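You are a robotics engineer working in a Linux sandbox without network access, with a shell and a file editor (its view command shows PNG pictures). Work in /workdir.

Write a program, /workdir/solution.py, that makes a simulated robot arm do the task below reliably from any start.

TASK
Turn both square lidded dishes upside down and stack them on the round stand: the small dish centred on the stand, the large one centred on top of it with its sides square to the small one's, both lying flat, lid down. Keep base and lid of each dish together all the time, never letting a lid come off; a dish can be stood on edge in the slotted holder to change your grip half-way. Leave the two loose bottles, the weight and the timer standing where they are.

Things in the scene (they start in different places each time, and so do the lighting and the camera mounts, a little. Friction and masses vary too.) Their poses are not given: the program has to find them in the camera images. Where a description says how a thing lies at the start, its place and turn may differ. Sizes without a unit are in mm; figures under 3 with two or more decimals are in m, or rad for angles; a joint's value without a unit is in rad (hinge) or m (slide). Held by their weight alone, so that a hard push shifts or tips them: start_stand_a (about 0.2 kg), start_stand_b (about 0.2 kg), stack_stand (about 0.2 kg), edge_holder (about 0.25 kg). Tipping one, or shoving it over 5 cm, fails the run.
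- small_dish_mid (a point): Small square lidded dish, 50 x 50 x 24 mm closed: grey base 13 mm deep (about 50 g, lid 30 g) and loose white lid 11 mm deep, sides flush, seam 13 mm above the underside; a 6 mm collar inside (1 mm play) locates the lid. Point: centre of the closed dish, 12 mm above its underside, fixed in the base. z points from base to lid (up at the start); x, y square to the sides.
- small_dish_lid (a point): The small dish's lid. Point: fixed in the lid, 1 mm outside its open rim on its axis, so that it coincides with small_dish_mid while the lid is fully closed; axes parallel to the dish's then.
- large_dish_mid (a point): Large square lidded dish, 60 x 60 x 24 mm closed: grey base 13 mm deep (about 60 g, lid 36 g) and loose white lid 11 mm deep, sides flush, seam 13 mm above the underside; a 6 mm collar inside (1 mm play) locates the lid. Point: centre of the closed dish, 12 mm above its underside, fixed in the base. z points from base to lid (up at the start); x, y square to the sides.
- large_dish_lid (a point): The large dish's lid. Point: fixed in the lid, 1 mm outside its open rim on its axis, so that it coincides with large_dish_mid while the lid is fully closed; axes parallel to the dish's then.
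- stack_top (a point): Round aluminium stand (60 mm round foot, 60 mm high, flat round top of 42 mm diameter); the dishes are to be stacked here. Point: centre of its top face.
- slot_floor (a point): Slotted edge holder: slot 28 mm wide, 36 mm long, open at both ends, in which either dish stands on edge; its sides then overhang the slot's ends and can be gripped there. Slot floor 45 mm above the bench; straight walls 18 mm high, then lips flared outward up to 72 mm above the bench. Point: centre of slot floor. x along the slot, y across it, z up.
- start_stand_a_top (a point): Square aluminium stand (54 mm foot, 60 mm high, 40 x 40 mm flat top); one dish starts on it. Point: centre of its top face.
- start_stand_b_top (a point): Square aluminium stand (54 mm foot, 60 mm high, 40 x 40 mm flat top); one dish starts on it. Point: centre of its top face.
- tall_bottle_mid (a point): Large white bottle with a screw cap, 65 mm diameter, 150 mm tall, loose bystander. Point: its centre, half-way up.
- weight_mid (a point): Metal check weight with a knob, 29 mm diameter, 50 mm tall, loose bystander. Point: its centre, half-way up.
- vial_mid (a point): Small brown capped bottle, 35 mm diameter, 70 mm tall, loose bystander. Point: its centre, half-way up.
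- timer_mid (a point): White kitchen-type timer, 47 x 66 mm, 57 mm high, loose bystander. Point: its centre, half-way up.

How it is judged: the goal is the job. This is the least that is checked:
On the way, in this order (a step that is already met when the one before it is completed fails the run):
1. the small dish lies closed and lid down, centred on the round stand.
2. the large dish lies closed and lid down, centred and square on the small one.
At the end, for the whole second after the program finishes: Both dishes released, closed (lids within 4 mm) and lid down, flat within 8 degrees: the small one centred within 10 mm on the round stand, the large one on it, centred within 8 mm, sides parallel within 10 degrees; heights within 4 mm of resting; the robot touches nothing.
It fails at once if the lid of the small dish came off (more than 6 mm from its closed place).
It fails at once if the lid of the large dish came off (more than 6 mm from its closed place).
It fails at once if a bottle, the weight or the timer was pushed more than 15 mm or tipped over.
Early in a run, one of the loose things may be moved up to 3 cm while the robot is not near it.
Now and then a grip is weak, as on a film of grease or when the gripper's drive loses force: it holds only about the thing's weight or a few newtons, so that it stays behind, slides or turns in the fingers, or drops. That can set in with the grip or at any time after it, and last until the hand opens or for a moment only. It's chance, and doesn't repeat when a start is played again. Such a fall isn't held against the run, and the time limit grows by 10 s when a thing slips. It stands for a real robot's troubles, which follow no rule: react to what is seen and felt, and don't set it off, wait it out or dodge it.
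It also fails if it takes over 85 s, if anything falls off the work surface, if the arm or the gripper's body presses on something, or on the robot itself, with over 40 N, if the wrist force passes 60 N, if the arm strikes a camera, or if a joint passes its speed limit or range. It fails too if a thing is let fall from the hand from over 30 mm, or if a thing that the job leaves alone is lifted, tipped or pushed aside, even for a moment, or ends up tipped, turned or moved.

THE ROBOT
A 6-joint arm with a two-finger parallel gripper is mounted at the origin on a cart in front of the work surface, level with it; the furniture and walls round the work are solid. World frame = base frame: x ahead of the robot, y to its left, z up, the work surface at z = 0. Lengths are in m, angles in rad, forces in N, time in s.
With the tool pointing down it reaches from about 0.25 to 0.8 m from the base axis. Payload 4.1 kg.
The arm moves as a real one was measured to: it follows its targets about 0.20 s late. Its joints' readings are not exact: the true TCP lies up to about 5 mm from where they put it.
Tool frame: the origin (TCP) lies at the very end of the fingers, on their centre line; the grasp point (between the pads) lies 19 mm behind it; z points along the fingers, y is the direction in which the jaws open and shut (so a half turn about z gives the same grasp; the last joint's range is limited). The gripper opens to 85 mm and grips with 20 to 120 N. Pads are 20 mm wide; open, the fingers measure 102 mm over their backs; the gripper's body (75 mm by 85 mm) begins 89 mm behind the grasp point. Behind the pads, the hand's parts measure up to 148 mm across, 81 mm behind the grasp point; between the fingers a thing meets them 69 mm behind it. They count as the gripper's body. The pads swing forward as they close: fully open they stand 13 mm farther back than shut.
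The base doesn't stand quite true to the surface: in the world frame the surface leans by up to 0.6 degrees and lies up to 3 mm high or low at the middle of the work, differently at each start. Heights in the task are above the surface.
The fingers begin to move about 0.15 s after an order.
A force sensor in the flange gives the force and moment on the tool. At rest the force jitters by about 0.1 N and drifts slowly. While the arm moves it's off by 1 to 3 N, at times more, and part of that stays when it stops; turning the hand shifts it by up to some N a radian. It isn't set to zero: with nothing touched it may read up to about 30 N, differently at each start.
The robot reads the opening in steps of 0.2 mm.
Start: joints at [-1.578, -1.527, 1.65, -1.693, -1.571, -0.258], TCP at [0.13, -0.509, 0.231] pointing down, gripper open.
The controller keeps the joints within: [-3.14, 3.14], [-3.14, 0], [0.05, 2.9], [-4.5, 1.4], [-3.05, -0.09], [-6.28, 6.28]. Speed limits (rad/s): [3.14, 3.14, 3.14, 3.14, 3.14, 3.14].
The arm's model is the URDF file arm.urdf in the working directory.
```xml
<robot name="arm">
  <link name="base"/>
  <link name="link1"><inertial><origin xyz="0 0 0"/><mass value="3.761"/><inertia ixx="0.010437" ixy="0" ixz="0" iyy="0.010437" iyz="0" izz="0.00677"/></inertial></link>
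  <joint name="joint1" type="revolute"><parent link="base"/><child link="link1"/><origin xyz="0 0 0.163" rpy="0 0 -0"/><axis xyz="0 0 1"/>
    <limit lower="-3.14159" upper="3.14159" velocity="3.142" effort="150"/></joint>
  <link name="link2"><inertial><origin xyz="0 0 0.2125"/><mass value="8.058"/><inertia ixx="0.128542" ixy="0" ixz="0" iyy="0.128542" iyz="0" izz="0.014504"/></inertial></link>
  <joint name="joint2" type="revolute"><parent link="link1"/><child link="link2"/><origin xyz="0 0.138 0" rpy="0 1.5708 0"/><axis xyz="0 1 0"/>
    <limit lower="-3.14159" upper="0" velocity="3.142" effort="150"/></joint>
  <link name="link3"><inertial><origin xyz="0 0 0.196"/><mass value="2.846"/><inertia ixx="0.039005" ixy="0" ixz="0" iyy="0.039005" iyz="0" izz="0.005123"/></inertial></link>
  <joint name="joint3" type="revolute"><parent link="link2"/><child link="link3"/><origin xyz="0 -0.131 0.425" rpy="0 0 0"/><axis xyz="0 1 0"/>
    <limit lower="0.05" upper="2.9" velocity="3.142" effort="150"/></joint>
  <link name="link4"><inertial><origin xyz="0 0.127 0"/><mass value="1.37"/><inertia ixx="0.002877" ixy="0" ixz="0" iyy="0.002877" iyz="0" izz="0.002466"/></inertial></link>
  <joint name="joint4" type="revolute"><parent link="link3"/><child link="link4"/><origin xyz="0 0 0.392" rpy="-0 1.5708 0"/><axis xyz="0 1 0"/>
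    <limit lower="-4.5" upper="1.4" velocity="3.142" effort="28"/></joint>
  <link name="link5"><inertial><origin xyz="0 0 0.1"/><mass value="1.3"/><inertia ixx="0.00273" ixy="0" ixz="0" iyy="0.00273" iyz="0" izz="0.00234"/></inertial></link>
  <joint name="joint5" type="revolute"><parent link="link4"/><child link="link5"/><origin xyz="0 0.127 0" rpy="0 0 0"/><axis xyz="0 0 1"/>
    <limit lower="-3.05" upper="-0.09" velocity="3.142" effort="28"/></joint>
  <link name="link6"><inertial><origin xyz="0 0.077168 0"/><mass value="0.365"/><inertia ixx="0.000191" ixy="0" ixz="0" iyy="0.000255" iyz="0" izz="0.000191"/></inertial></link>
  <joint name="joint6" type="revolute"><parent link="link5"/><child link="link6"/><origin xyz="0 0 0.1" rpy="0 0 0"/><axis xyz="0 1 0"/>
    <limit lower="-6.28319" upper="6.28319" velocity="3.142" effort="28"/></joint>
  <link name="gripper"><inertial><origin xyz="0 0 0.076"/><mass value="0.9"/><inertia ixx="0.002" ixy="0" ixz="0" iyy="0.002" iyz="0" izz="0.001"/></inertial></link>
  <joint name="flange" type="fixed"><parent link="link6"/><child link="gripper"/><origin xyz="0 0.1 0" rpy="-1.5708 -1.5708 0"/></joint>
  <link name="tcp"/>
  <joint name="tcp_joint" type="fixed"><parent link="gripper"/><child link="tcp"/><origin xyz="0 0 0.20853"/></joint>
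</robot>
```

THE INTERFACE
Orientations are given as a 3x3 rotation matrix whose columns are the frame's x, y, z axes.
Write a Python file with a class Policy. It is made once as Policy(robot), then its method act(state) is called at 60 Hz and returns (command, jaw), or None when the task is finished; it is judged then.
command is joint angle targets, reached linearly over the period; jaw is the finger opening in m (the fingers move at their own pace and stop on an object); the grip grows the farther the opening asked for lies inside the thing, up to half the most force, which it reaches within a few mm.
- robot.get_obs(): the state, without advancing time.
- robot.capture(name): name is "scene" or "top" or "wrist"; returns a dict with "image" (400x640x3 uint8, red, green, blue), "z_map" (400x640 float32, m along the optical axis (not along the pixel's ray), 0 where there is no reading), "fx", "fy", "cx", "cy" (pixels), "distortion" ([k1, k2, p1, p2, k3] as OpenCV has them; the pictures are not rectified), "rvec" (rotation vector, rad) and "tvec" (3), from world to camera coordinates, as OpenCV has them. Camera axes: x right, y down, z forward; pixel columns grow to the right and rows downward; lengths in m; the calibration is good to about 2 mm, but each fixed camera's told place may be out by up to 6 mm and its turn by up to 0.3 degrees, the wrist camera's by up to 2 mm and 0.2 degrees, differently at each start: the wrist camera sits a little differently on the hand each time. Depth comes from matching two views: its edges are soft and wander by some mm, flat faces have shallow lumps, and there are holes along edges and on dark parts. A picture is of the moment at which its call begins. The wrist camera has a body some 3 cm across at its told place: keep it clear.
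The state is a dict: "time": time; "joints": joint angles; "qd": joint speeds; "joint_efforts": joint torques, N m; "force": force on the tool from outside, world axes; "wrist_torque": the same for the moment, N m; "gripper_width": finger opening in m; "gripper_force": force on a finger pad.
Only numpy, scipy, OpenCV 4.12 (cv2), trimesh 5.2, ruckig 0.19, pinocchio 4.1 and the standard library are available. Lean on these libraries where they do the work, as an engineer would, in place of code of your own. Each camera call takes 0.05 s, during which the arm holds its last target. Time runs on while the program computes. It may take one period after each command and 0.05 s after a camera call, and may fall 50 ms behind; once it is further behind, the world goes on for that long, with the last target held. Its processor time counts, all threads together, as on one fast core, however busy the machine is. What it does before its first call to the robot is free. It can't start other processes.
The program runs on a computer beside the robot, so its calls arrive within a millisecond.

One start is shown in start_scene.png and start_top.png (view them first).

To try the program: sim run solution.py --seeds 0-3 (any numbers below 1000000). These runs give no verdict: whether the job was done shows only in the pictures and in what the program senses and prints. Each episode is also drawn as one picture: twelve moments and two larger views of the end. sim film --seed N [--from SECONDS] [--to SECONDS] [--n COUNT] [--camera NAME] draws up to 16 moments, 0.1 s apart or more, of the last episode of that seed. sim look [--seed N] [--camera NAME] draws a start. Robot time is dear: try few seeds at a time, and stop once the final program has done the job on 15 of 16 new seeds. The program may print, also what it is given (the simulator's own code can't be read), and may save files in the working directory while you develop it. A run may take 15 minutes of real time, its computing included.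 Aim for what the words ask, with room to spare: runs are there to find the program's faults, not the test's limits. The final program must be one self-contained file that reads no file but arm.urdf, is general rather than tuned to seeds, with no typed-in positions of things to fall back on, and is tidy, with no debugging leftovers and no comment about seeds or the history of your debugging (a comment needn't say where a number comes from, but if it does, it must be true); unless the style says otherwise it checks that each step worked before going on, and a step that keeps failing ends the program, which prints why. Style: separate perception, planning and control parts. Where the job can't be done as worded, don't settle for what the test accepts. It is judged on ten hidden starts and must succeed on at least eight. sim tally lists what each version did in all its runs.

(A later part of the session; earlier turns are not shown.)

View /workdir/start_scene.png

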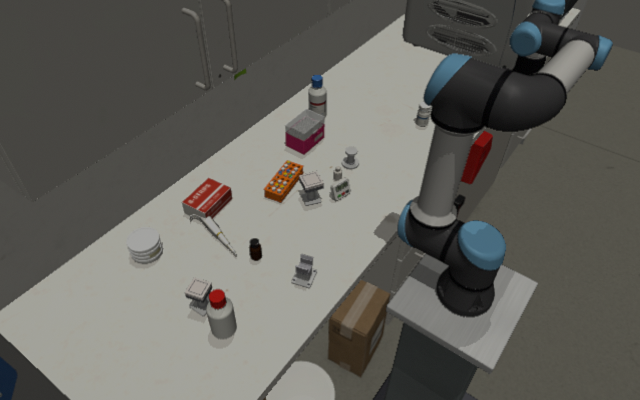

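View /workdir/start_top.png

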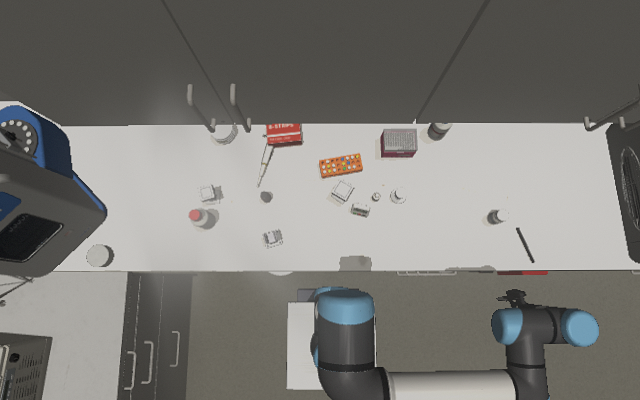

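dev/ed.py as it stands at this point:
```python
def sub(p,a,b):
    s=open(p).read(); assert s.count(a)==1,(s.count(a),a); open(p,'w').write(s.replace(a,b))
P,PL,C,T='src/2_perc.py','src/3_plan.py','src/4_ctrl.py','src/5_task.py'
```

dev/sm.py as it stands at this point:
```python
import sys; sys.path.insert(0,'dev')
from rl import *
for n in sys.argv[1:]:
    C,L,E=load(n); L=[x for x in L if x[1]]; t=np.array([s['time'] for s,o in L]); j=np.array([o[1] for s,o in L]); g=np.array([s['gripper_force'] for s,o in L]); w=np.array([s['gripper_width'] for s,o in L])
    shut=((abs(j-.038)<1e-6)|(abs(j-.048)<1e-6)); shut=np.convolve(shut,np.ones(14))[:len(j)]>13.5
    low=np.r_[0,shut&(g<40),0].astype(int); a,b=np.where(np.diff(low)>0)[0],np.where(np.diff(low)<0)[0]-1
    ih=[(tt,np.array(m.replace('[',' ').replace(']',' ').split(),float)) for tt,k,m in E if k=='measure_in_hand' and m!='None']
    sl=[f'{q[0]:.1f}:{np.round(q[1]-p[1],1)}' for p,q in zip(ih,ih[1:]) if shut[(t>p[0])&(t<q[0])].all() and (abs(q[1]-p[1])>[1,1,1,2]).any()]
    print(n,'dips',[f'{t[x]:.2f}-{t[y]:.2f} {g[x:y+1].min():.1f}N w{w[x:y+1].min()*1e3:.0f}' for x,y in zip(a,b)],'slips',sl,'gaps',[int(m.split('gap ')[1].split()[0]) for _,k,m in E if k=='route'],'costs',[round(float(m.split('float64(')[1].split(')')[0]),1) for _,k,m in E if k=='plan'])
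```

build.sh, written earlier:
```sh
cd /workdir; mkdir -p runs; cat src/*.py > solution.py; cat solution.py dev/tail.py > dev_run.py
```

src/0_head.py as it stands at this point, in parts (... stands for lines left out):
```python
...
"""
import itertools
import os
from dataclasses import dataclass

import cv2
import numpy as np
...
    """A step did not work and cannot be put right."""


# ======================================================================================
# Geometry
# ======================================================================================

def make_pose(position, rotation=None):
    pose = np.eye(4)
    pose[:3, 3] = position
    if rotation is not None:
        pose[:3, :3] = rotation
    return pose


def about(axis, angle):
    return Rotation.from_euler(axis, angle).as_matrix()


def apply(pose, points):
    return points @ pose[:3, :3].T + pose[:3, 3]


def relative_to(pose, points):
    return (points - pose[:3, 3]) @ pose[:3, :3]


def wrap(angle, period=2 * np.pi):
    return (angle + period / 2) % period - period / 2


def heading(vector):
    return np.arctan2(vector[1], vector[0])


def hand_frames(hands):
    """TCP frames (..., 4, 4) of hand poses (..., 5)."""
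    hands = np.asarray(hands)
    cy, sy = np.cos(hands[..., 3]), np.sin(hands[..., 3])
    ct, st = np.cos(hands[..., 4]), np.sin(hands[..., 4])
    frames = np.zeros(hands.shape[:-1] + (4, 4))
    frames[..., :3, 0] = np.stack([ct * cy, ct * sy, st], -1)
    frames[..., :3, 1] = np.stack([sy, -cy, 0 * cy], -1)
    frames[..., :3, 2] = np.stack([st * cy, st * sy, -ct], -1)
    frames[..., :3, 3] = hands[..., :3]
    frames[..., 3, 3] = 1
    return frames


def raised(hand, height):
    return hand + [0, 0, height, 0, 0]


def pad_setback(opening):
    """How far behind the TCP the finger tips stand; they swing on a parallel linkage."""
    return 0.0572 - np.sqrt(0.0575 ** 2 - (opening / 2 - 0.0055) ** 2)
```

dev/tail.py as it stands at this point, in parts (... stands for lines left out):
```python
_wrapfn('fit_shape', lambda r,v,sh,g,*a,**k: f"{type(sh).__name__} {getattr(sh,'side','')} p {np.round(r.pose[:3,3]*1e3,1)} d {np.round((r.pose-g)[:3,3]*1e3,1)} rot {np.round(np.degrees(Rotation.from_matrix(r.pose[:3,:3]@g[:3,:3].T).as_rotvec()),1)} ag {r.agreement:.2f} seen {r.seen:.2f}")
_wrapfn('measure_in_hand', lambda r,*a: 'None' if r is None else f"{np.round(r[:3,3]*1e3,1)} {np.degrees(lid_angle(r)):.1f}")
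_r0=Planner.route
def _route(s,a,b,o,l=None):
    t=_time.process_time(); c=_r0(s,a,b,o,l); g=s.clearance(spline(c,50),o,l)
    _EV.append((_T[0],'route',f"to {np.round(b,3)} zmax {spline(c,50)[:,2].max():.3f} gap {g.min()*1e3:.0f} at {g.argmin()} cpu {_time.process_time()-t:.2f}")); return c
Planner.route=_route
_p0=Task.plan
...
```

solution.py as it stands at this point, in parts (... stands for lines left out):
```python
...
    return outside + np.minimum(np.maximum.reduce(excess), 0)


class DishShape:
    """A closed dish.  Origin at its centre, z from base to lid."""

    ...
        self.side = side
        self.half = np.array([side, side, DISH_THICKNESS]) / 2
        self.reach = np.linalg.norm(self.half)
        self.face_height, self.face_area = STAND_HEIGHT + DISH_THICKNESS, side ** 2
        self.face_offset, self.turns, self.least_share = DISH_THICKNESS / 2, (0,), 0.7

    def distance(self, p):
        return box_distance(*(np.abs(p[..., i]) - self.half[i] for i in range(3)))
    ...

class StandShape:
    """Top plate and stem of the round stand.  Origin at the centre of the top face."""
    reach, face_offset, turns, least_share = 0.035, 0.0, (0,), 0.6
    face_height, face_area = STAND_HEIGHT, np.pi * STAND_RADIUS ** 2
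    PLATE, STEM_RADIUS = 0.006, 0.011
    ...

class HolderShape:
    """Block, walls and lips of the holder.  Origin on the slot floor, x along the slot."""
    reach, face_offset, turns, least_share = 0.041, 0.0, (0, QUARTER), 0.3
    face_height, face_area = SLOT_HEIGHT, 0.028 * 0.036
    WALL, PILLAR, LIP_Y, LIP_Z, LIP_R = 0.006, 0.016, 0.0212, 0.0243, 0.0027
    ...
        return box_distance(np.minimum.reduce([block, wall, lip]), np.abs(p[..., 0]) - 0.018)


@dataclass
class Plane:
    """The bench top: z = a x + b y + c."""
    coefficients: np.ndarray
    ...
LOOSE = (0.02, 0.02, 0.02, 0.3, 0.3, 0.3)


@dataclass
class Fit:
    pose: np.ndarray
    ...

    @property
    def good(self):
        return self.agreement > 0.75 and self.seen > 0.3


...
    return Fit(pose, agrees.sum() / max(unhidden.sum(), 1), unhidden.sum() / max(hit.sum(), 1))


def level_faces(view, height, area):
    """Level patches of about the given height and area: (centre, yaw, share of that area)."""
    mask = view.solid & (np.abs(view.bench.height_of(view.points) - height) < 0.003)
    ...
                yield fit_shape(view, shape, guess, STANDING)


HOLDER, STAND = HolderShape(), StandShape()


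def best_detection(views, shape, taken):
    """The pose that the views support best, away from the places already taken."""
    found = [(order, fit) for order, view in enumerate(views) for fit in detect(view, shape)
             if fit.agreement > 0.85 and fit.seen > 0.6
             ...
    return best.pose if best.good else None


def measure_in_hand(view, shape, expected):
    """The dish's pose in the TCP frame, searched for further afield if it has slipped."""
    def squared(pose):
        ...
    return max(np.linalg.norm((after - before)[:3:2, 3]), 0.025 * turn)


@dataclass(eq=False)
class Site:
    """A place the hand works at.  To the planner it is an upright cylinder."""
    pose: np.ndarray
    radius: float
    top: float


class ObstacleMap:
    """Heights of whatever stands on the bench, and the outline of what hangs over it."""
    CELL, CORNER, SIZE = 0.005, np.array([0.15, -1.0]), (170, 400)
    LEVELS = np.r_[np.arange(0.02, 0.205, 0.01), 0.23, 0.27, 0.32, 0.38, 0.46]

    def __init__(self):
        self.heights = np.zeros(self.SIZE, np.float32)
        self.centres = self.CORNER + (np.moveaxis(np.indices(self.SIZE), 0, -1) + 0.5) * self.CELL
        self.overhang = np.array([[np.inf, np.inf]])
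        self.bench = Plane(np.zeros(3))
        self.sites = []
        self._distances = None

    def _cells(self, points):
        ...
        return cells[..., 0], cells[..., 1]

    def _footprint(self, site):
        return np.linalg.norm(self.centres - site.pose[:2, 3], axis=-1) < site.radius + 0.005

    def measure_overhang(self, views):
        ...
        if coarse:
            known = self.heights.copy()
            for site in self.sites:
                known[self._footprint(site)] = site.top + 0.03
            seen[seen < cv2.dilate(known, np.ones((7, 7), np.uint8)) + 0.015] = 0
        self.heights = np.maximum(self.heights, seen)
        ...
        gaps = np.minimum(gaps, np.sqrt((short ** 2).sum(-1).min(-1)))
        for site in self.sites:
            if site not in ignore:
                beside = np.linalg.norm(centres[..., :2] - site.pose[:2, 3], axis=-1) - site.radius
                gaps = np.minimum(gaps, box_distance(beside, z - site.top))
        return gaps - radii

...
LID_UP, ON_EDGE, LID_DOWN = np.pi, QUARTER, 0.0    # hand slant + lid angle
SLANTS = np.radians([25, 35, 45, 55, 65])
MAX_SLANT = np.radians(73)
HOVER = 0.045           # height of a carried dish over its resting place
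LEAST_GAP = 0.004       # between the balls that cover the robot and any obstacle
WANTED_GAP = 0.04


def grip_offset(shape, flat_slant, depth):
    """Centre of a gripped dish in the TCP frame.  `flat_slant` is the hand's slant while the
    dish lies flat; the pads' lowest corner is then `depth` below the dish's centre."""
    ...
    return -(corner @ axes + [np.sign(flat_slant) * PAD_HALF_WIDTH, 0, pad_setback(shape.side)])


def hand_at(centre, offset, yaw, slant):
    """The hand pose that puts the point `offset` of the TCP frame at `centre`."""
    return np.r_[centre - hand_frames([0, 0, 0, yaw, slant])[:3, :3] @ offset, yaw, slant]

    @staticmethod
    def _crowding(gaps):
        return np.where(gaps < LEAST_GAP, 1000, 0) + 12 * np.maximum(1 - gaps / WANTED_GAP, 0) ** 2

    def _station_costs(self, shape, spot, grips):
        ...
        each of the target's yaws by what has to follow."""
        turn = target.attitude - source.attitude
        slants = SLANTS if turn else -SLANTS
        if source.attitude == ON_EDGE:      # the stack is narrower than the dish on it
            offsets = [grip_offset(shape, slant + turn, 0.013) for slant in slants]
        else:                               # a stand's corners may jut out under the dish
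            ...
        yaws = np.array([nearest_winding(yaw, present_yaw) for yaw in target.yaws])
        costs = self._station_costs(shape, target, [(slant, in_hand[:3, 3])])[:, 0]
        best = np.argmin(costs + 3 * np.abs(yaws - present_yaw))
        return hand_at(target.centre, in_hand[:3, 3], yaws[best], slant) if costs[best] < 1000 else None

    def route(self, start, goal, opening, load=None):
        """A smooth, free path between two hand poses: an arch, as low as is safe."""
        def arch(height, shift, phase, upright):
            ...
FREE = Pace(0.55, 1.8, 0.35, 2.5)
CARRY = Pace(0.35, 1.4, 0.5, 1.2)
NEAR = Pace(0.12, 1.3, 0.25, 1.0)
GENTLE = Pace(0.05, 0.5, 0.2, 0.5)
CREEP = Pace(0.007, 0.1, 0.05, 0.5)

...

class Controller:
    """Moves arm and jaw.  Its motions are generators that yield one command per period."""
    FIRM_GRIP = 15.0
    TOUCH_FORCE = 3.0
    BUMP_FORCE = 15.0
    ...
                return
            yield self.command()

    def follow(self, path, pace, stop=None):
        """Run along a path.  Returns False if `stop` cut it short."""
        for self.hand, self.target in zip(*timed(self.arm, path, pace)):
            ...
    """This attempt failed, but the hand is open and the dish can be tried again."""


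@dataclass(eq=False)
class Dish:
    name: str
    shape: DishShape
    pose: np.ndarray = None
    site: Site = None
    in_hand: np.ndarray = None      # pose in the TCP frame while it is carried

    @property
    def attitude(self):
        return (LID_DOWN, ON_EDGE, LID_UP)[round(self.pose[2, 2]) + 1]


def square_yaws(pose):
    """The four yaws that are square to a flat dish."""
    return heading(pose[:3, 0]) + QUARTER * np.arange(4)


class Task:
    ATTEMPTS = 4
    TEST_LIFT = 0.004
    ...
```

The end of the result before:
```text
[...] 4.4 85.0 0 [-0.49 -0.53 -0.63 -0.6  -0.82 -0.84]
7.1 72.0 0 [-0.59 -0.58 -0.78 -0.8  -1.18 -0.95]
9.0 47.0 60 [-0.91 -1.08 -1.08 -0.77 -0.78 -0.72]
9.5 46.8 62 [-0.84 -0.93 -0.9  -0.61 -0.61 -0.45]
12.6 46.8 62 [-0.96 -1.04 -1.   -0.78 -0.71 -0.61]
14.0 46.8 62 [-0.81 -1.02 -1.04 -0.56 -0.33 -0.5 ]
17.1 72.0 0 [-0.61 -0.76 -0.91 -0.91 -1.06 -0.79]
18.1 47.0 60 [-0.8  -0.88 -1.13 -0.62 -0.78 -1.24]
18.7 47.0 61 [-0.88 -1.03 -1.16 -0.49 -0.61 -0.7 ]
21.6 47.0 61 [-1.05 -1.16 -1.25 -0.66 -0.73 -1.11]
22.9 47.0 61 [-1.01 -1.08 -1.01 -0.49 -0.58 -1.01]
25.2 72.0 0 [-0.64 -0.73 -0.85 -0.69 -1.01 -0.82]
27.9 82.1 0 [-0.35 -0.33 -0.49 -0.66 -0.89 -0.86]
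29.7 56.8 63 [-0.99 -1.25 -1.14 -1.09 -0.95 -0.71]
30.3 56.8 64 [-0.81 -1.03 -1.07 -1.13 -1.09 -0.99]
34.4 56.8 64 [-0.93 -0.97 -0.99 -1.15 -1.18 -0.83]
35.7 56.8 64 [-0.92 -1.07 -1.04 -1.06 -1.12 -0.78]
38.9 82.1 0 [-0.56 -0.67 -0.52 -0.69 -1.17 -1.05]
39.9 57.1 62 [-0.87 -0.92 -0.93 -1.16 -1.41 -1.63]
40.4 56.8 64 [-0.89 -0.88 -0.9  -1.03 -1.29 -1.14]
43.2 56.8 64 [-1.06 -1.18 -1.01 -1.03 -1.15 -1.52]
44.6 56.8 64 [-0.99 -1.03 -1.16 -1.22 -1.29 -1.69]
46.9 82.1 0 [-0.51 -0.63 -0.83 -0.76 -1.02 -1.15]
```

```bash
cd /workdir; python3 - <<'E'
import sys; sys.path.insert(0,'dev')
from ed import *
def between(p,a,b,new):
    s=open(p).read(); i=s.index(a); j=s.index(b,i) if b else len(s); open(p,'w').write(s[:i]+new+s[j:])
# ---------- perception
sub(P,'''        self.face_height, self.face_area = STAND_HEIGHT + DISH_THICKNESS, side ** 2
        self.face_offset, self.turns, self.least_share = DISH_THICKNESS / 2, (0,), 0.7
''','''        self.face = self.lying(STAND_HEIGHT)

    def lying(self, support):
        return TopFace(support + DISH_THICKNESS, self.side ** 2, 0.7, DISH_THICKNESS / 2, [np.eye(3)])

    def on_edge(self, support):
        return TopFace(support + self.side, self.side * DISH_THICKNESS, 0.5, self.side / 2,
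                       [about("x", QUARTER), about("y", QUARTER)])
''')
sub(P,'''class DishShape:''','''@dataclass
class TopFace:
    """The level face by which a thing is found."""
    height: float           # above the bench
    area: float
    least_share: float      # of that area that has to be seen
    offset: float           # above the thing's origin
    orientations: list      # that the thing may have, given the directions of the face's sides


class DishShape:''')
between(P,"    reach, face_offset, turns, least_share = 0.035","    PLATE,",'''    reach = 0.035
    face = TopFace(STAND_HEIGHT, np.pi * STAND_RADIUS ** 2, 0.6, 0.0, [np.eye(3)])
''')
between(P,"    reach, face_offset, turns, least_share = 0.041","    WALL,",'''    reach = 0.041
    face = TopFace(SLOT_HEIGHT, 0.028 * 0.036, 0.3, 0.0, [np.eye(3), about("z", QUARTER)])
''')
between(P,"def level_faces","HOLDER, STAND =",'''def level_patches(view, face):
    """Centre and yaw of each level patch that has about the face's height and area."""
    mask = view.solid & (np.abs(view.bench.height_of(view.points) - face.height) < 0.003)
    mask = cv2.morphologyEx(mask.astype(np.uint8), cv2.MORPH_OPEN, np.ones((5, 5), np.uint8))
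    count, labels, stats, _ = cv2.connectedComponentsWithStats(mask)
    for label in range(1, count):
        left, top, columns, rows, pixels = stats[label]
        if pixels < 60:
            continue
        box = np.s_[top:top + rows, left:left + columns]
        points = view.points[box][labels[box] == label]
        hull = cv2.convexHull(np.ascontiguousarray(points[:, :2]) * 1000)
        if face.least_share < cv2.contourArea(hull) / 1e6 / face.area < 1.15:
            centre, _, degrees = cv2.minAreaRect(hull)
            yield np.r_[np.array(centre) / 1000, np.median(points[:, 2])], np.radians(degrees)


def detect(view, shape, face=None, near=None):
    """Fits of a shape at every patch in the view that could be its top face."""
    face = face or shape.face
    for centre, yaw in level_patches(view, face):
        if near is not None and np.linalg.norm(centre - near) > 0.06:
            continue
        for orientation in face.orientations:
            guess = make_pose(centre - face.offset * UP, view.bench.upright(yaw) @ orientation)
            if judge_pose(view, shape, guess).agreement > 0.45:
                yield fit_shape(view, shape, guess, STANDING)


''')
sub(P,"HOLDER, STAND = HolderShape(), StandShape()\n\n\n","")
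sub(P,"@dataclass\nclass Plane:","HOLDER, STAND = HolderShape(), StandShape()\n\n\n@dataclass\nclass Plane:")
sub(P,"self.agreement > 0.75 and","self.agreement > 0.7 and")
sub(P,'''def measure_in_hand(''','''def find_loose_dish(view, shape, other_dish):
    """A closed dish that lies flat or stands on edge anywhere in the view, or None."""
    faces = ([shape.lying(support) for support in (0, STAND_HEIGHT, STAND_HEIGHT + DISH_THICKNESS)]
             + [shape.on_edge(support) for support in (0, SLOT_HEIGHT)])
    fits = [fit for face in faces for fit in detect(view, shape, face)
            if fit.agreement > 0.88 and fit.seen > 0.5
            and np.linalg.norm((fit.pose - other_dish)[:3, 3]) > 0.02]
    for fit in sorted(fits, key=lambda candidate: -candidate.agreement):
        # Shape alone does not tell lid from base: on the sides, the lid is the lighter half.
        window = view.window(fit.pose[:3, 3], shape.reach)
        local = relative_to(fit.pose, view.points[window])
        sides = view.solid[window] & (np.abs(np.abs(local[..., :2]).max(-1) - shape.side / 2) < 0.0025)
        halves = [view.image[window][sides & (np.abs(local[..., 2] - z) < 0.003)] for z in (0.006, -0.006)]
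        if min(map(len, halves)) >= 10:
            contrast = np.log((np.median(halves[0]) + 1) / (np.median(halves[1]) + 1))
            if abs(contrast) > 0.15:
                return fit.pose if contrast > 0 else fit.pose @ make_pose(0, about("x", np.pi))
    return None


def measure_in_hand(''')
# ---------- planning
between(PL,"def grip_offset","def hand_at",'''def flat_grip(shape, slant):
    """Centre, in the TCP frame, of a dish gripped lying flat.  The pads' lowest corner stays
    just above its underside, where a corner of its stand may jut out."""
    corner = np.array([0.005 * np.tan(slant), 0, 0.0025 - DISH_THICKNESS / 2])
    axes = hand_frames([0, 0, 0, 0, slant])[:3, :3]
    return -(corner @ axes + [np.sign(slant) * PAD_HALF_WIDTH, 0, pad_setback(shape.side)])


def edge_grip(shape):
    """The same for a dish gripped on edge: the pads cover base and lid alike."""
    return np.array([0, 0, -0.017 - pad_setback(shape.side)])


''')
between(PL,"        if source.attitude == ON_EDGE:      #","        picks =",'''        offsets = [edge_grip(shape) if source.attitude == ON_EDGE else flat_grip(shape, slant) for slant in slants]
''')
between(PL,"    def route(","@dataclass\nclass Pace",'''    def route(self, start, goal, opening, load=None, edge_slant=None):
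        """A smooth, free path between two hand poses: an arch, as low as is safe.  A carried
        dish is kept on edge (the hand at `edge_slant`) for as much of the way as can be,
        since there its collar ties base and lid together."""
        def arch(height, shift, yaw_shares, slant_shares, upright):
            controls = start + np.array([0, 0, 0.5, 1, 1])[:, None] * (goal - start)
            controls[1:4, 2] = np.maximum(controls[1:4, 2], height)
            controls[1:4, :2] += np.array([0.3, 1, 0.3])[:, None] * shift
            controls[1:4, 3:] = start[3:] + np.c_[yaw_shares, slant_shares] * (goal - start)[3:]
            controls[1:4, 4] *= 1 - upright * np.array([0.6, 1, 0.6])
            return controls

        even = (0.1, 0.5, 0.9)
        styles = [(even, (0, 0.5, 1), 0), (even, (0, 0.5, 1), 0.7)]
        if edge_slant is not None and abs(goal[4] - start[4]) > 0.5:
            early = abs(goal[4] - edge_slant) < abs(start[4] - edge_slant)
            styles += ([((0, 0.4, 0.9), (0.9, 1, 1), 0), (even, (0.3, 1, 1), 0)] if early else
                       [((0.1, 0.6, 1), (0, 0, 0.1), 0), (even, (0, 0, 0.7), 0)])
        lowest = min(start[2], goal[2])
        usual = [arch(lowest + rise, np.array([shift, 0]), *style)
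                 for rise in (0, 0.03, 0.06, 0.09, 0.12, 0.16) for shift in (0, -0.09) for style in styles]
        random = np.random.default_rng(0)
        unusual = [arch(lowest + random.uniform(0, 0.22), random.uniform([-0.22, -0.15], [0.1, 0.15]),
                        *np.sort(random.uniform(0, 1, (2, 3))), random.uniform(-0.2, 1)) for _ in range(120)]
        ends = self.clearance(np.array([start, goal]), opening, load).min()
        best_cost, best_controls, best_gap = np.inf, None, -1
        for batch in (usual, unusual[:40], unusual[40:]):
            paths = np.array([spline(controls, 32) for controls in batch])
            gaps = self.clearance(paths.reshape(-1, 5), opening, load).reshape(len(batch), -1)
            steps = np.linalg.norm(np.diff(paths, axis=1) * [1, 1, 1, 0.15, 0.15], axis=2)
            if edge_slant is not None:
                steps *= np.where(np.abs(paths[:, 1:, 4] - edge_slant) > SAFE_LEAN, 4, 1)
            least = gaps.min(1)
            costs = (3 * steps.sum(1) + 10 * (np.maximum(1 - gaps / 0.05, 0) ** 2).mean(1)
                     + 200 * np.maximum(min(0.02, ends) - gaps[:, 2:-2].min(1), 0) + 100 * (least < 0))
            pick = np.argmin(costs)
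            if costs[pick] < best_cost:
                best_cost, best_controls, best_gap = costs[pick], batch[pick], least[pick]
            if best_gap > min(0.015, ends - 0.003):
                break
        if best_gap < min(LEAST_GAP, ends - 0.003) or best_gap < -0.02:
            raise StepFailed("no free path for the hand")
        return spline(best_controls, 160)


''')
sub(PL,"HOVER = 0.045 ","SAFE_LEAN = np.radians(12)     # from on edge: the collar still carries a loose lid\nHOVER = 0.045 ")
sub(PL,"GENTLE = Pace(0.05, 0.5, 0.2, 0.5)","GENTLE = Pace(0.07, 0.5, 0.25, 0.5)")
# ---------- control
sub(C,"FIRM_GRIP = 15.0","FIRM_GRIP = 52.0")
between(C,"    def follow(","    def halt",'''    def follow(self, path, pace, stop=None, braking=PERIOD):
        """Run along a path.  Once `stop` holds, brake within `braking` seconds and return False."""
        commands = np.hstack(timed(self.arm, path, pace))
        index, rate, last = -1.0, 1.0, len(commands) - 1
        while index < last and rate > 0:
            index = min(index + rate, last)
            whole, part = int(index), index % 1
            self.hand, self.target = np.split((1 - part) * commands[whole]
                                              + part * commands[min(whole + 1, last)], [5])
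            yield self.command()
            if rate < 1 or stop is not None and stop():
                rate -= PERIOD / braking
        return rate == 1

    def move(self, *controls, pace, stop=None):
        """Go from the present pose along the spline with these further control points."""
        return (yield from self.follow(spline([self.hand, *controls], 100), pace, stop))

''')
# ---------- task
open(T,'w').write('''# ======================================================================================
# Task
# ======================================================================================

class Retry(Exception):
    """This attempt failed, but the hand is open and the dish can be tried again."""


class Dropped(Exception):
    """The dish is no longer in the hand, nor where it was last seen."""


@dataclass(eq=False)
class Dish:
    name: str
    shape: DishShape
    pose: np.ndarray = None         # where it rests, or last rested
    site: Site = None               # what it rests on; None while it is carried
    in_hand: np.ndarray = None      # pose in the TCP frame while it is carried

    @property
    def attitude(self):
        return (LID_DOWN, ON_EDGE, LID_UP)[round(self.pose[2, 2]) + 1]


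def square_yaws(pose):
    """The four yaws that are square to a flat dish."""
    return heading(pose[:3, 0]) + QUARTER * np.arange(4)


def nearest_yaw(yaws, yaw):
    turns = wrap(np.asarray(yaws) - yaw)
    return yaw + turns[np.argmin(np.abs(turns))]


class Task:
    ATTEMPTS = 4            # at lining the hand up
    FAILURES = 6            # per dish
    TEST_LIFT = 0.004
    SLIP = 0.0025           # more than the noise of measuring a dish in the hand
    SWEEPS = ([(0.39, y, 0.21, 0, 0.3) for y in (-0.3, 0.0, 0.3)],
              [(0.33, y, 0.21, 0, 0.15) for y in (0.45, 0.15, -0.15, -0.45)])

    def __init__(self, robot, arm, control):
        self.robot, self.arm, self.control = robot, arm, control
        self.obstacles = ObstacleMap()
        self.planner = Planner(arm, self.obstacles)
        self.small, self.large = self.dishes = [Dish(name, DishShape(side)) for name, side in DISH_SIDES.items()]
        self.holder = self.stack = None
        self.jaw_centre = np.zeros(3)       # where the wrist camera sees the middle of the jaw

    def report(self, message):
        print(f"{self.control.state['time']:5.1f} s  {message}")

    def run(self):
        try:
            yield from self.survey()
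            for dish in self.dishes:
                yield from self.turn_over(dish)
            self.report("both dishes are stacked")
        except StepFailed as failure:
            self.report(f"giving up: {failure}")
        yield from self.control.settle()

    def turn_over(self, dish):
        """Bring a dish, from however it lies, lid down onto the stack."""
        failures = 0
        while not self.is_stacked(dish):
            if failures >= self.FAILURES:
                raise StepFailed(f"the {dish.name} dish keeps failing")
            failures += dish.site is self.stack
            try:
                yield from self.advance(dish)
            except (Retry, Dropped) as trouble:
                failures += 1
                self.report(f"{dish.name} dish: {trouble}")
                if isinstance(trouble, Dropped):
                    yield from self.search_for(dish)

    def advance(self, dish):
        """One transfer: a dish that is lid up goes to the holder, any other to the stack."""
        transfer, destination = yield from self.reach_for(dish)
        source = self.resting_spot(dish)
        yield from self.pick_up(dish, source)
        if not (yield from self.carry(dish, source, destination, transfer.place_yaw)):
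            yield from self.travel(raised(self.place_pose(dish, source, transfer.pick_yaw), HOVER), dish)
            self.check_load((yield from self.look()), dish)
            yield from self.put_down(dish, source)
            raise Retry("put back for a new grip")
        yield from self.put_down(dish, destination(dish))
        if dish.site is self.stack:
            yield from self.withdraw()
            self.measure_dish((yield from self.look()), dish)

    def is_stacked(self, dish):
        if dish.site is not self.stack or dish.attitude != LID_DOWN:
            return False
        error = dish.pose[:3, 3] - self.stack_spot(dish).centre
        tilt = np.degrees(np.arccos(min(-dish.pose[2, 2], 1)))
        twist = np.degrees(wrap(heading(dish.pose[:3, 0]) - heading(self.small.pose[:3, 0]), QUARTER))
        self.report(f"{dish.name} dish on the stack: {1000 * np.hypot(*error[:2]):.1f} mm off centre, "
                    f"{1000 * error[2]:+.1f} mm in height, tilt {tilt:.1f} deg, twist {twist:+.1f} deg")
        return np.hypot(*error[:2]) < 0.005 and abs(error[2]) < 0.004 and tilt < 5 and abs(twist) < 6

    # ---- looking ----

    def load(self):
        for dish in self.dishes:
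            if dish.in_hand is not None:
                return dish.shape.balls(dish.in_hand)
        return None

    def capture(self, camera="wrist", update_map=True):
        state = self.robot.get_obs()
        view = View(self.robot.capture(camera), self.arm.tcp(state["joints"]), state["gripper_width"])
        if self.holder is not None:
            view.known = [(HOLDER, self.holder.pose, 0.005)]
            if self.small.site is self.stack:
                view.known.append((self.small.shape, self.small.pose, 0.002))
        if update_map:
            frames = self.arm.frames(np.array([state["joints"]]))
            centres, radii = self.arm.balls(frames, view.opening, self.load())
            trunk_centres, trunk_radii = self.arm.trunk_balls(frames)
            self.obstacles.update(view, np.r_[centres[0], trunk_centres[0]], np.r_[radii, trunk_radii],
                                  coarse=camera != "wrist")
        return view

    def look(self, update_map=True):
        yield from self.control.settle()
        return self.capture(update_map=update_map)

    def survey(self):
        """Map the bench and find the dishes, the holder and the round stand."""
        self.obstacles.measure_overhang([self.capture(camera) for camera in ("top", "scene")])
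        shapes = {"large dish": self.large.shape, "small dish": self.small.shape,
                  "holder": HOLDER, "round stand": STAND}
        views, poses = [], {}
        for sweep in self.SWEEPS:
            for hand in sweep:
                yield from self.control.follow(self.route(np.array(hand), refresh=False), FREE)
                yield from self.control.settle(0.01)
                views.append(self.capture())
            for name, shape in shapes.items():
                if name not in poses and (pose := best_detection(views, shape, poses.values())) is not None:
                    poses[name] = pose
            if len(poses) == len(shapes):
                break
        else:
            raise StepFailed("cannot find the " + " or the ".join(set(shapes) - set(poses)))
        self.obstacles.bench = Plane.fit(np.vstack([view.points[::9, ::9][view.solid[::9, ::9]] for view in views]))
        self.holder = Site(poses["holder"], 0.030, HOLDER_HEIGHT)
        self.stack = Site(poses["round stand"], STAND_RADIUS + 0.003, STAND_HEIGHT)
        self.obstacles.sites = [self.holder, self.stack]
        for dish in self.dishes:
            pose = poses[f"{dish.name} dish"]
            self.note_resting(dish, Site(pose, dish.shape.side / np.sqrt(2), STAND_HEIGHT), pose)

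    def search_for(self, dish):
        """Look for a dropped dish, starting under the hand."""
        control = self.control
        other = self.large if dish is self.small else self.small
        self.note_lifted(dish, None)
        yield from control.release(dish.shape.side, JAW_MAX)
        x, y = control.hand[:2]
        yield from control.move(raised(control.hand, max(0.13 - control.hand[2], 0.01)), pace=NEAR)
        for back, aside in ((0.11, 0), (0.11, 0.15), (0.11, -0.15), (0.22, 0), (0.03, 0)):
            hand = np.array([x - back, y + aside, 0.19, 0, 0.55])
            if self.planner.clearance(hand[None], JAW_MAX)[0] < 2 * LEAST_GAP:
                continue
            yield from self.travel(hand)
            view = yield from self.look()
            pose = find_loose_dish(view, dish.shape, other.pose)
            if pose is not None:
                under = [site for site in self.obstacles.sites if view.bench.height_of(pose[:3, 3]) > 0.05
                         and np.linalg.norm((site.pose - pose)[:2, 3]) < 0.03]
                self.note_resting(dish, under[0] if under else Site(pose, 0.0, 0.0), pose)
                return
        raise StepFailed(f"cannot find the {dish.name} dish closed and level after its fall")

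    def measure_dish(self, view, dish):
        """Measure a resting dish afresh.  Returns how far it was from where expected."""
        at_start = dish.site not in (self.holder, self.stack)
        pose = relocate(view, dish.shape, dish.pose, STANDING if at_start else LOOSE)
        if pose is None:
            raise Dropped("not where it should be")
        shift = np.linalg.norm((pose - dish.pose)[:2, 3])
        dish.pose = pose
        if at_start:
            dish.site.pose = pose
        return shift

    def measure_support(self, view, dish, site):
        """Measure afresh what the dish is to be put on.  Returns whether it was seen."""
        if site is self.stack and dish is self.large:
            pose = relocate(view, self.small.shape, self.small.pose, LOOSE)
            self.small.pose = self.small.pose if pose is None else pose
        else:
            pose = relocate(view, HOLDER if site is self.holder else STAND, site.pose)
            site.pose = site.pose if pose is None else pose
        return pose is not None

    def check_load(self, view, dish):
        """Measure the dish in the hand afresh.  Returns how far it has slipped."""
        if not self.control.holds(dish.shape.side):
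            raise Dropped("it has left the hand")
        measured = measure_in_hand(view, dish.shape, dish.in_hand)
        if measured is None:
            self.report(f"{dish.name} dish: cannot make it out in the hand")
            return np.inf
        slip, dish.in_hand = slippage(dish.in_hand, measured), measured
        if slip > self.SLIP:
            self.report(f"{dish.name} dish: slipped {1000 * slip:.0f} mm in the fingers")
        return slip

    # ---- where dishes rest ----

    def resting_spot(self, dish):
        yaws = np.array([heading(dish.pose[:3, 2])]) if dish.attitude == ON_EDGE else square_yaws(dish.pose)
        return Spot(dish.site, dish.pose[:3, 3], dish.attitude, yaws)

    def holder_spot(self, dish):
        pose = self.holder.pose
        return Spot(self.holder, apply(pose, UP * dish.shape.side / 2), ON_EDGE,
                    heading(pose[:3, 1]) + np.array([0, np.pi]))

    def stack_spot(self, dish):
        if dish is self.small:
            return Spot(self.stack, self.stack.pose[:3, 3] + UP * DISH_THICKNESS / 2, LID_DOWN,
                        np.radians(np.arange(0, 360, 10)))
        return Spot(self.stack, self.small.pose[:3, 3] + UP * DISH_THICKNESS, LID_DOWN,
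                    square_yaws(self.small.pose))

    def note_lifted(self, dish, in_hand):
        if dish.site is not None:
            dish.site.dishes.remove(dish)
        dish.site, dish.in_hand = None, in_hand

    def note_resting(self, dish, site, pose):
        dish.pose, dish.site, dish.in_hand = pose, site, None
        site.dishes.append(dish)
        if site not in self.obstacles.sites:
            self.obstacles.sites.append(site)

    # ---- moving the empty hand ----

    def route(self, goal, dish=None, refresh=True):
        if refresh:
            for camera in ("top", "scene"):
                self.capture(camera)
        opening = max(self.control.jaw, self.control.state["gripper_width"])
        edge_slant = None if dish is None else wrap(ON_EDGE - lid_angle(dish.in_hand))
        return self.planner.route(self.control.hand, goal, opening, self.load(), edge_slant)

    def travel(self, goal, dish=None):
        """Go to a hand pose by a free path; with a dish, stop early if it is lost."""
        if dish is None:
            yield from self.control.follow(self.route(goal), FREE)
        else:
            yield from self.control.follow(self.route(goal, dish), CARRY, braking=0.3,
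                                           stop=lambda: not self.control.holds(dish.shape.side))

    def withdraw(self):
        yield from self.control.move(backed_off(self.control.hand), pace=NEAR)

    def plan(self, dish):
        """The next transfer for a dish, and the method that gives its destination."""
        source, present = self.resting_spot(dish), self.control.hand[3]
        destination, later = self.stack_spot, None
        if dish.attitude == LID_UP:
            destination, slot = self.holder_spot, self.holder_spot(dish)
            later = [self.planner.transfer(dish.shape, Spot(slot.site, slot.centre, ON_EDGE, [yaw]),
                                           self.stack_spot(dish), wrap(yaw)).cost for yaw in slot.yaws]
        transfer = self.planner.transfer(dish.shape, source, destination(dish), present, later)
        if transfer.cost >= BLOCKED:
            raise StepFailed(f"no room for the hand to move the {dish.name} dish")
        return transfer, destination

    def grip_pose(self, dish, transfer):
        yaw = nearest_yaw(self.resting_spot(dish).yaws, transfer.pick_yaw)
        return hand_at(dish.pose[:3, 3], transfer.offset + self.jaw_centre, yaw, transfer.slant)

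    def reach_for(self, dish):
        """Bring the open pads to either side of a dish."""
        control = self.control
        control.jaw = open_width(dish.shape)
        for _ in range(self.ATTEMPTS):
            transfer, destination = self.plan(dish)
            grip = self.grip_pose(dish, transfer)
            astride = np.linalg.norm(control.hand[:3] - dish.pose[:3, 3]) < 0.04
            swing = self.planner.swing(control.hand, grip, dish.pose[:3, 3], control.jaw, dish.site) if astride else None
            if swing is not None:
                yield from control.follow(swing, NEAR)
            else:
                if astride:
                    yield from self.withdraw()
                yield from self.travel(backed_off(grip))
            shift = self.measure_dish((yield from self.look()), dish)
            grip = self.grip_pose(dish, transfer)
            if shift < 0.008 and self.planner.clearance(grip[None], control.jaw, ignore=[dish.site])[0] > LEAST_GAP:
                break
        else:
            raise StepFailed(f"cannot line up with the {dish.name} dish")
        way = [grip] if swing is not None else [backed_off(grip), grip]
        if not (yield from control.guarded_move(*way, pace=NEAR)):
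            yield from self.withdraw()
            raise Retry("the hand bumped into something")
        yield from control.settle(0.006)
        return transfer, destination

    # ---- moving a dish ----

    def pick_up(self, dish, source):
        """Grip, prove the grip with a lift too short to unseat the lid, then lift clear."""
        control, side = self.control, dish.shape.side
        start = control.hand
        firm = yield from control.grip(side)
        view = self.capture(update_map=False)
        in_hand = measure_in_hand(view, dish.shape, np.linalg.inv(view.tcp) @ dish.pose) if firm else None
        if in_hand is None:
            yield from control.release(side, open_width(dish.shape))
            raise Retry("the grip is weak or askew")
        self.note_lifted(dish, in_hand)
        self.jaw_centre[1] = np.clip(in_hand[1, 3], -0.003, 0.003)

        def weak():
            return not control.grips_firmly(side)

        if (yield from control.move(raised(start, self.TEST_LIFT), pace=GENTLE, stop=weak)):
            yield from control.settle(0.001)
            if self.check_load(self.capture(update_map=False), dish) < 0.6 * self.SLIP and not weak():
                if (yield from control.move(raised(start, HOVER), pace=GENTLE, stop=weak)):
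                    return
        yield from control.halt()
        self.check_load(self.capture(update_map=False), dish)
        yield from self.put_down(dish, source)
        raise Retry("the grip did not hold")

    def place_pose(self, dish, spot, yaw):
        """The hand pose that rests the dish on the spot, with the suitable yaw nearest `yaw`."""
        return hand_at(spot.centre, dish.in_hand[:3, 3], nearest_yaw(spot.yaws, yaw),
                       wrap(spot.attitude - lid_angle(dish.in_hand)))

    def carry(self, dish, source, destination, yaw):
        """Bring the dish over its destination, until the camera finds the two lined up.
        Returns False if it has to go back for a new grip."""
        control = self.control
        if source.attitude == ON_EDGE:
            if not (yield from self.carry_and_tip(dish, destination(dish), yaw)):
                return False
        else:
            yield from self.travel(raised(self.place_pose(dish, destination(dish), yaw), HOVER), dish)
        for _ in range(self.ATTEMPTS):
            view = yield from self.look()
            self.check_load(view, dish)
            seen = self.measure_support(view, dish, destination(dish).site)
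            spot = destination(dish)
            place = self.place_pose(dish, spot, control.hand[3])
            error = np.abs(raised(place, HOVER) - control.hand)
            gap = self.planner.clearance(place[None], open_width(dish.shape), ignore=[spot.site])[0]
            if gap < LEAST_GAP or abs(place[4]) > MAX_SLANT:
                place = self.planner.placement(dish.shape, spot, dish.in_hand, control.hand[3])
                if place is None:
                    break
            elif seen and error[:2].max() < 0.012 and error[3:].max() < 0.1:
                return True
            yield from self.travel(raised(place, HOVER if seen else HOVER + 0.03), dish)
        return False

    def carry_and_tip(self, dish, spot, yaw):
        """Carry a dish on edge, and tip it lid down only if the grip has proved sound: from
        then on nothing but the pads' friction holds the lid."""
        control, side = self.control, dish.shape.side
        for _ in range(self.ATTEMPTS):
            path = self.route(raised(self.place_pose(dish, spot, yaw), HOVER), dish)
            leaning = np.abs(wrap(path[:, 4] + lid_angle(dish.in_hand) - ON_EDGE)) > SAFE_LEAN / 2
            split = np.clip(np.argmax(leaning), 3, len(path) - 4)
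            steady = yield from control.follow(path[:split + 1], CARRY, braking=0.3,
                                               stop=lambda: not control.grips_firmly(side))
            yield from control.settle(0.05)
            slip = self.check_load(self.capture(update_map=False), dish)
            # A slip that came with a passing dip in the drive's force is no sign of greasy pads.
            sound = slip < self.SLIP or not steady and slip < np.inf and covers_seam(dish.shape, dish.in_hand)
            if not (sound and control.grips_firmly(side)):
                return False
            if steady:
                yield from control.follow(path[split:], CARRY, braking=0.3, stop=lambda: not control.holds(side))
                return True
        return False

    def put_down(self, dish, spot):
        """Lower the dish onto the spot from straight above it, and let go."""
        control = self.control
        for _ in range(self.ATTEMPTS):
            place = self.place_pose(dish, spot, control.hand[3])
            height = control.hand[2] - place[2]
            way = [raised(place, share * height) for share in (1, 0.7) if height > 0.015]
            reached = yield from control.guarded_move(*way, raised(place, np.clip(height, 0, 0.003)), pace=GENTLE)
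            slip = self.check_load((yield from self.look(update_map=False)), dish)
            if reached and not self.SLIP < slip < np.inf:
                break
            if not reached and slip < self.SLIP:
                self.report(f"{dish.name} dish: bumped on the way down")
                if control.hand[2] - place[2] < 0.004:
                    break
                yield from control.move(raised(place, HOVER), pace=GENTLE)
                if spot.site in (self.holder, self.stack) and spot.attitude != LID_UP:
                    self.measure_support((yield from self.look()), dish, spot.site)
                    spot = self.holder_spot(dish) if spot.site is self.holder else self.stack_spot(dish)
        else:
            raise StepFailed(f"cannot put the {dish.name} dish down")
        height = control.hand[2] - self.place_pose(dish, spot, control.hand[3])[2]
        touched = height < 0.0007 or (yield from control.touch_down(height + 0.003))
        if not touched:
            self.check_load((yield from self.look(update_map=False)), dish)
        pose = self.arm.tcp(control.state["joints"]) @ dish.in_hand
        yield from control.release(dish.shape.side, open_width(dish.shape))
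        self.note_resting(dish, spot.site, pose)


class Policy:
    def __init__(self, robot):
        self.robot, self.arm = robot, Arm()
        self.control = self.steps = None

    def act(self, state):
        if self.steps is None:
            self.control = Controller(self.arm, state)
            self.steps = Task(self.robot, self.arm, self.control).run()
        self.control.state = state
        return next(self.steps, None)
''')
between(P,"@dataclass(eq=False)\nclass Site","class ObstacleMap",'''@dataclass(eq=False)
class Site:
    """A place the hand works at.  To the planner it is an upright cylinder round what stands
    there and the dishes on it."""
    pose: np.ndarray
    bare_radius: float
    bare_top: float
    dishes: list = field(default_factory=list)

    def extent(self, bench):
        """Radius and height of the cylinder."""
        radius, top = self.bare_radius, self.bare_top
        for dish in self.dishes:
            corners = apply(dish.pose, dish.shape.half * list(itertools.product((-1, 1), repeat=3)))
            radius = max(radius, np.linalg.norm(corners[:, :2] - self.pose[:2, 3], axis=1).max())
            top = max(top, bench.height_of(corners).max())
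        return radius, top


''')
sub('src/0_head.py',"import dataclass\n","import dataclass, field\n")
sub(P,"< site.radius + 0.005","< site.extent(self.bench)[0] + 0.005")
sub(P,"= site.top + 0.03","= site.extent(self.bench)[1] + 0.03")
sub(P,'''                beside = np.linalg.norm(centres[..., :2] - site.pose[:2, 3], axis=-1) - site.radius
                gaps = np.minimum(gaps, box_distance(beside, z - site.top))''','''                radius, top = site.extent(self.bench)
                beside = np.linalg.norm(centres[..., :2] - site.pose[:2, 3], axis=-1) - radius
                gaps = np.minimum(gaps, box_distance(beside, z - top))''')
sub(PL,"WANTED_GAP = 0.04\n","WANTED_GAP = 0.04\nBLOCKED = 1000          # cost of a pose that leaves less than the least gap\n")
sub(PL,"LEAST_GAP, 1000, 0)","LEAST_GAP, BLOCKED, 0)")
sub(PL,"costs[best] < 1000","costs[best] < BLOCKED")
sub(PL,"def hand_at(",'''def covers_seam(shape, in_hand):
    """Whether the pads lie over the dish's centre, and so on both base and lid."""
    x, _, z = in_hand[:3, 3]
    return abs(x) < PAD_HALF_WIDTH - 0.003 and z < -pad_setback(shape.side) - 0.006


def hand_at(''')
sub(PL,"    def route(",'''    def swing(self, start, goal, centre, opening, site):
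        """A path that turns the open hand about a dish's centre, or None if there is no room."""
        if abs(goal[3] - start[3]) > 0.2:
            return None
        ends = [np.r_[relative_to(hand_frames(hand), centre), hand[3:]] for hand in (start, goal)]
        path = np.array([hand_at(centre, row[:3], *row[3:]) for row in np.linspace(*ends, 100)])
        gaps = self.clearance(path[::9], opening, ignore=[site])
        return path if gaps.min() > min(0.012, gaps[0] - 0.002, gaps[-1] - 0.002) else None

    def route(''')
sub('dev/tail.py',"""def _route(s,a,b,o,l=None):
    t=_time.process_time(); c=_r0(s,a,b,o,l); g=s.clearance(spline(c,50),o,l)""","""def _route(s,a,b,o,l=None,e=None):
    t=_time.process_time(); c=_r0(s,a,b,o,l,e); g=s.clearance(c[::3],o,l)""")
sub('dev/tail.py',"zmax {spline(c,50)[:,2].max():.3f}","zmax {c[:,2].max():.3f} midslant {c[80,4]:.2f}")
E
sh dev/build.sh; python3 -c "import solution"; sim run dev_run.py --seeds 3-6; python3 dev/sm.py 5 6 7 8
```

```text
seed 3: ran (54.12 s, 1.08 s of it while the program computed)
  peaks (forces smoothed over 0.04 s; joint_speed as a share of its limit): {'wrist_N': 7.87, 'joint_speed': 0.54}
  printed:
    log 6
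     28.7 s  small dish on the stack: 1.2 mm off centre, +0.3 mm in height, tilt 1.0 deg, twist +0.0 deg
     52.8 s  large dish on the stack: 0.5 mm off centre, +0.3 mm in height, tilt 1.1 deg, twist -0.2 deg
     52.8 s  both dishes are stacked
seed 4: ran (59.93 s, 1.57 s of it while the program computed)
  peaks (forces smoothed over 0.04 s; joint_speed as a share of its limit): {'wrist_N': 9.57, 'joint_speed': 0.51}
  printed:
    log 7
     20.4 s  small dish: the grip did not hold
     33.2 s  small dish on the stack: 0.9 mm off centre, +0.3 mm in height, tilt 1.3 deg, twist +0.0 deg
     50.4 s  large dish: slipped 4 mm in the fingers
     58.6 s  large dish on the stack: 0.5 mm off centre, +0.4 mm in height, tilt 1.0 deg, twist +0.1 deg
     58.6 s  both dishes are stacked
seed 5: ran (56.88 s, 1.03 s of it while the program computed)
  peaks (forces smoothed over 0.04 s; joint_speed as a share of its limit): {'wrist_N': 9.42, 'joint_speed': 0.62}
  printed:
    log 5
     29.9 s  small dish on the stack: 0.4 mm off centre, -0.3 mm in height, tilt 0.6 deg, twist +0.0 deg
     44.1 s  large dish: the grip is weak or askew
     45.6 s  large dish: the grip is weak or askew
     55.5 s  large dish on the stack: 0.7 mm off centre, -0.4 mm in height, tilt 0.6 deg, twist -0.2 deg
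     55.5 s  both dishes are stacked
seed 6: ran (55.68 s, 1.11 s of it while the program computed)
  peaks (forces smoothed over 0.04 s; joint_speed as a share of its limit): {'wrist_N': 9.92, 'joint_speed': 0.5}
  printed:
    log 8
     30.8 s  small dish on the stack: 1.2 mm off centre, +0.3 mm in height, tilt 1.3 deg, twist +0.0 deg
     54.3 s  large dish on the stack: 0.9 mm off centre, +0.1 mm in height, tilt 1.4 deg, twist -0.5 deg
     54.3 s  both dishes are stacked
seed 3 drawn, picture: /workdir/pics/film_16_3.png
seed 4 drawn, picture: /workdir/pics/film_16_4.png
seed 5 drawn, picture: /workdir/pics/film_16_5.png
seed 6 drawn, picture: /workdir/pics/film_16_6.png
4 run
5 dips ['43.59-43.59 20.1N w59'] slips [] gaps [106, 109, 95, 48, 12, 13, 37, 42, 10, 12] costs [4.1, 3.5, 0.8, 0.5, 0.5, 0.5]
6 dips [] slips [] gaps [97, 74, 95, 39, 12, 11, 26, 24, 14, 11] costs [4.3, 3.7, 3.0, 0.8]
7 dips ['18.97-19.47 4.2N w49', '50.12-50.13 4.6N w60'] slips ['19.1:[-1.9 -0.3  0.3 -1.5]', '50.4:[-3.1  0.   2.2 -3.5]'] gaps [106, 114, 95, 43, 10, 11, 39, 0, 13, 7, 6] costs [9.2, 7.6, 7.5, 6.0, 0.6]
8 dips [] slips [] gaps [80, 77, 95, 36, 11, 10, 33, 21, 13, 11] costs [12.1, 10.5, 11.5, 5.3]
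```

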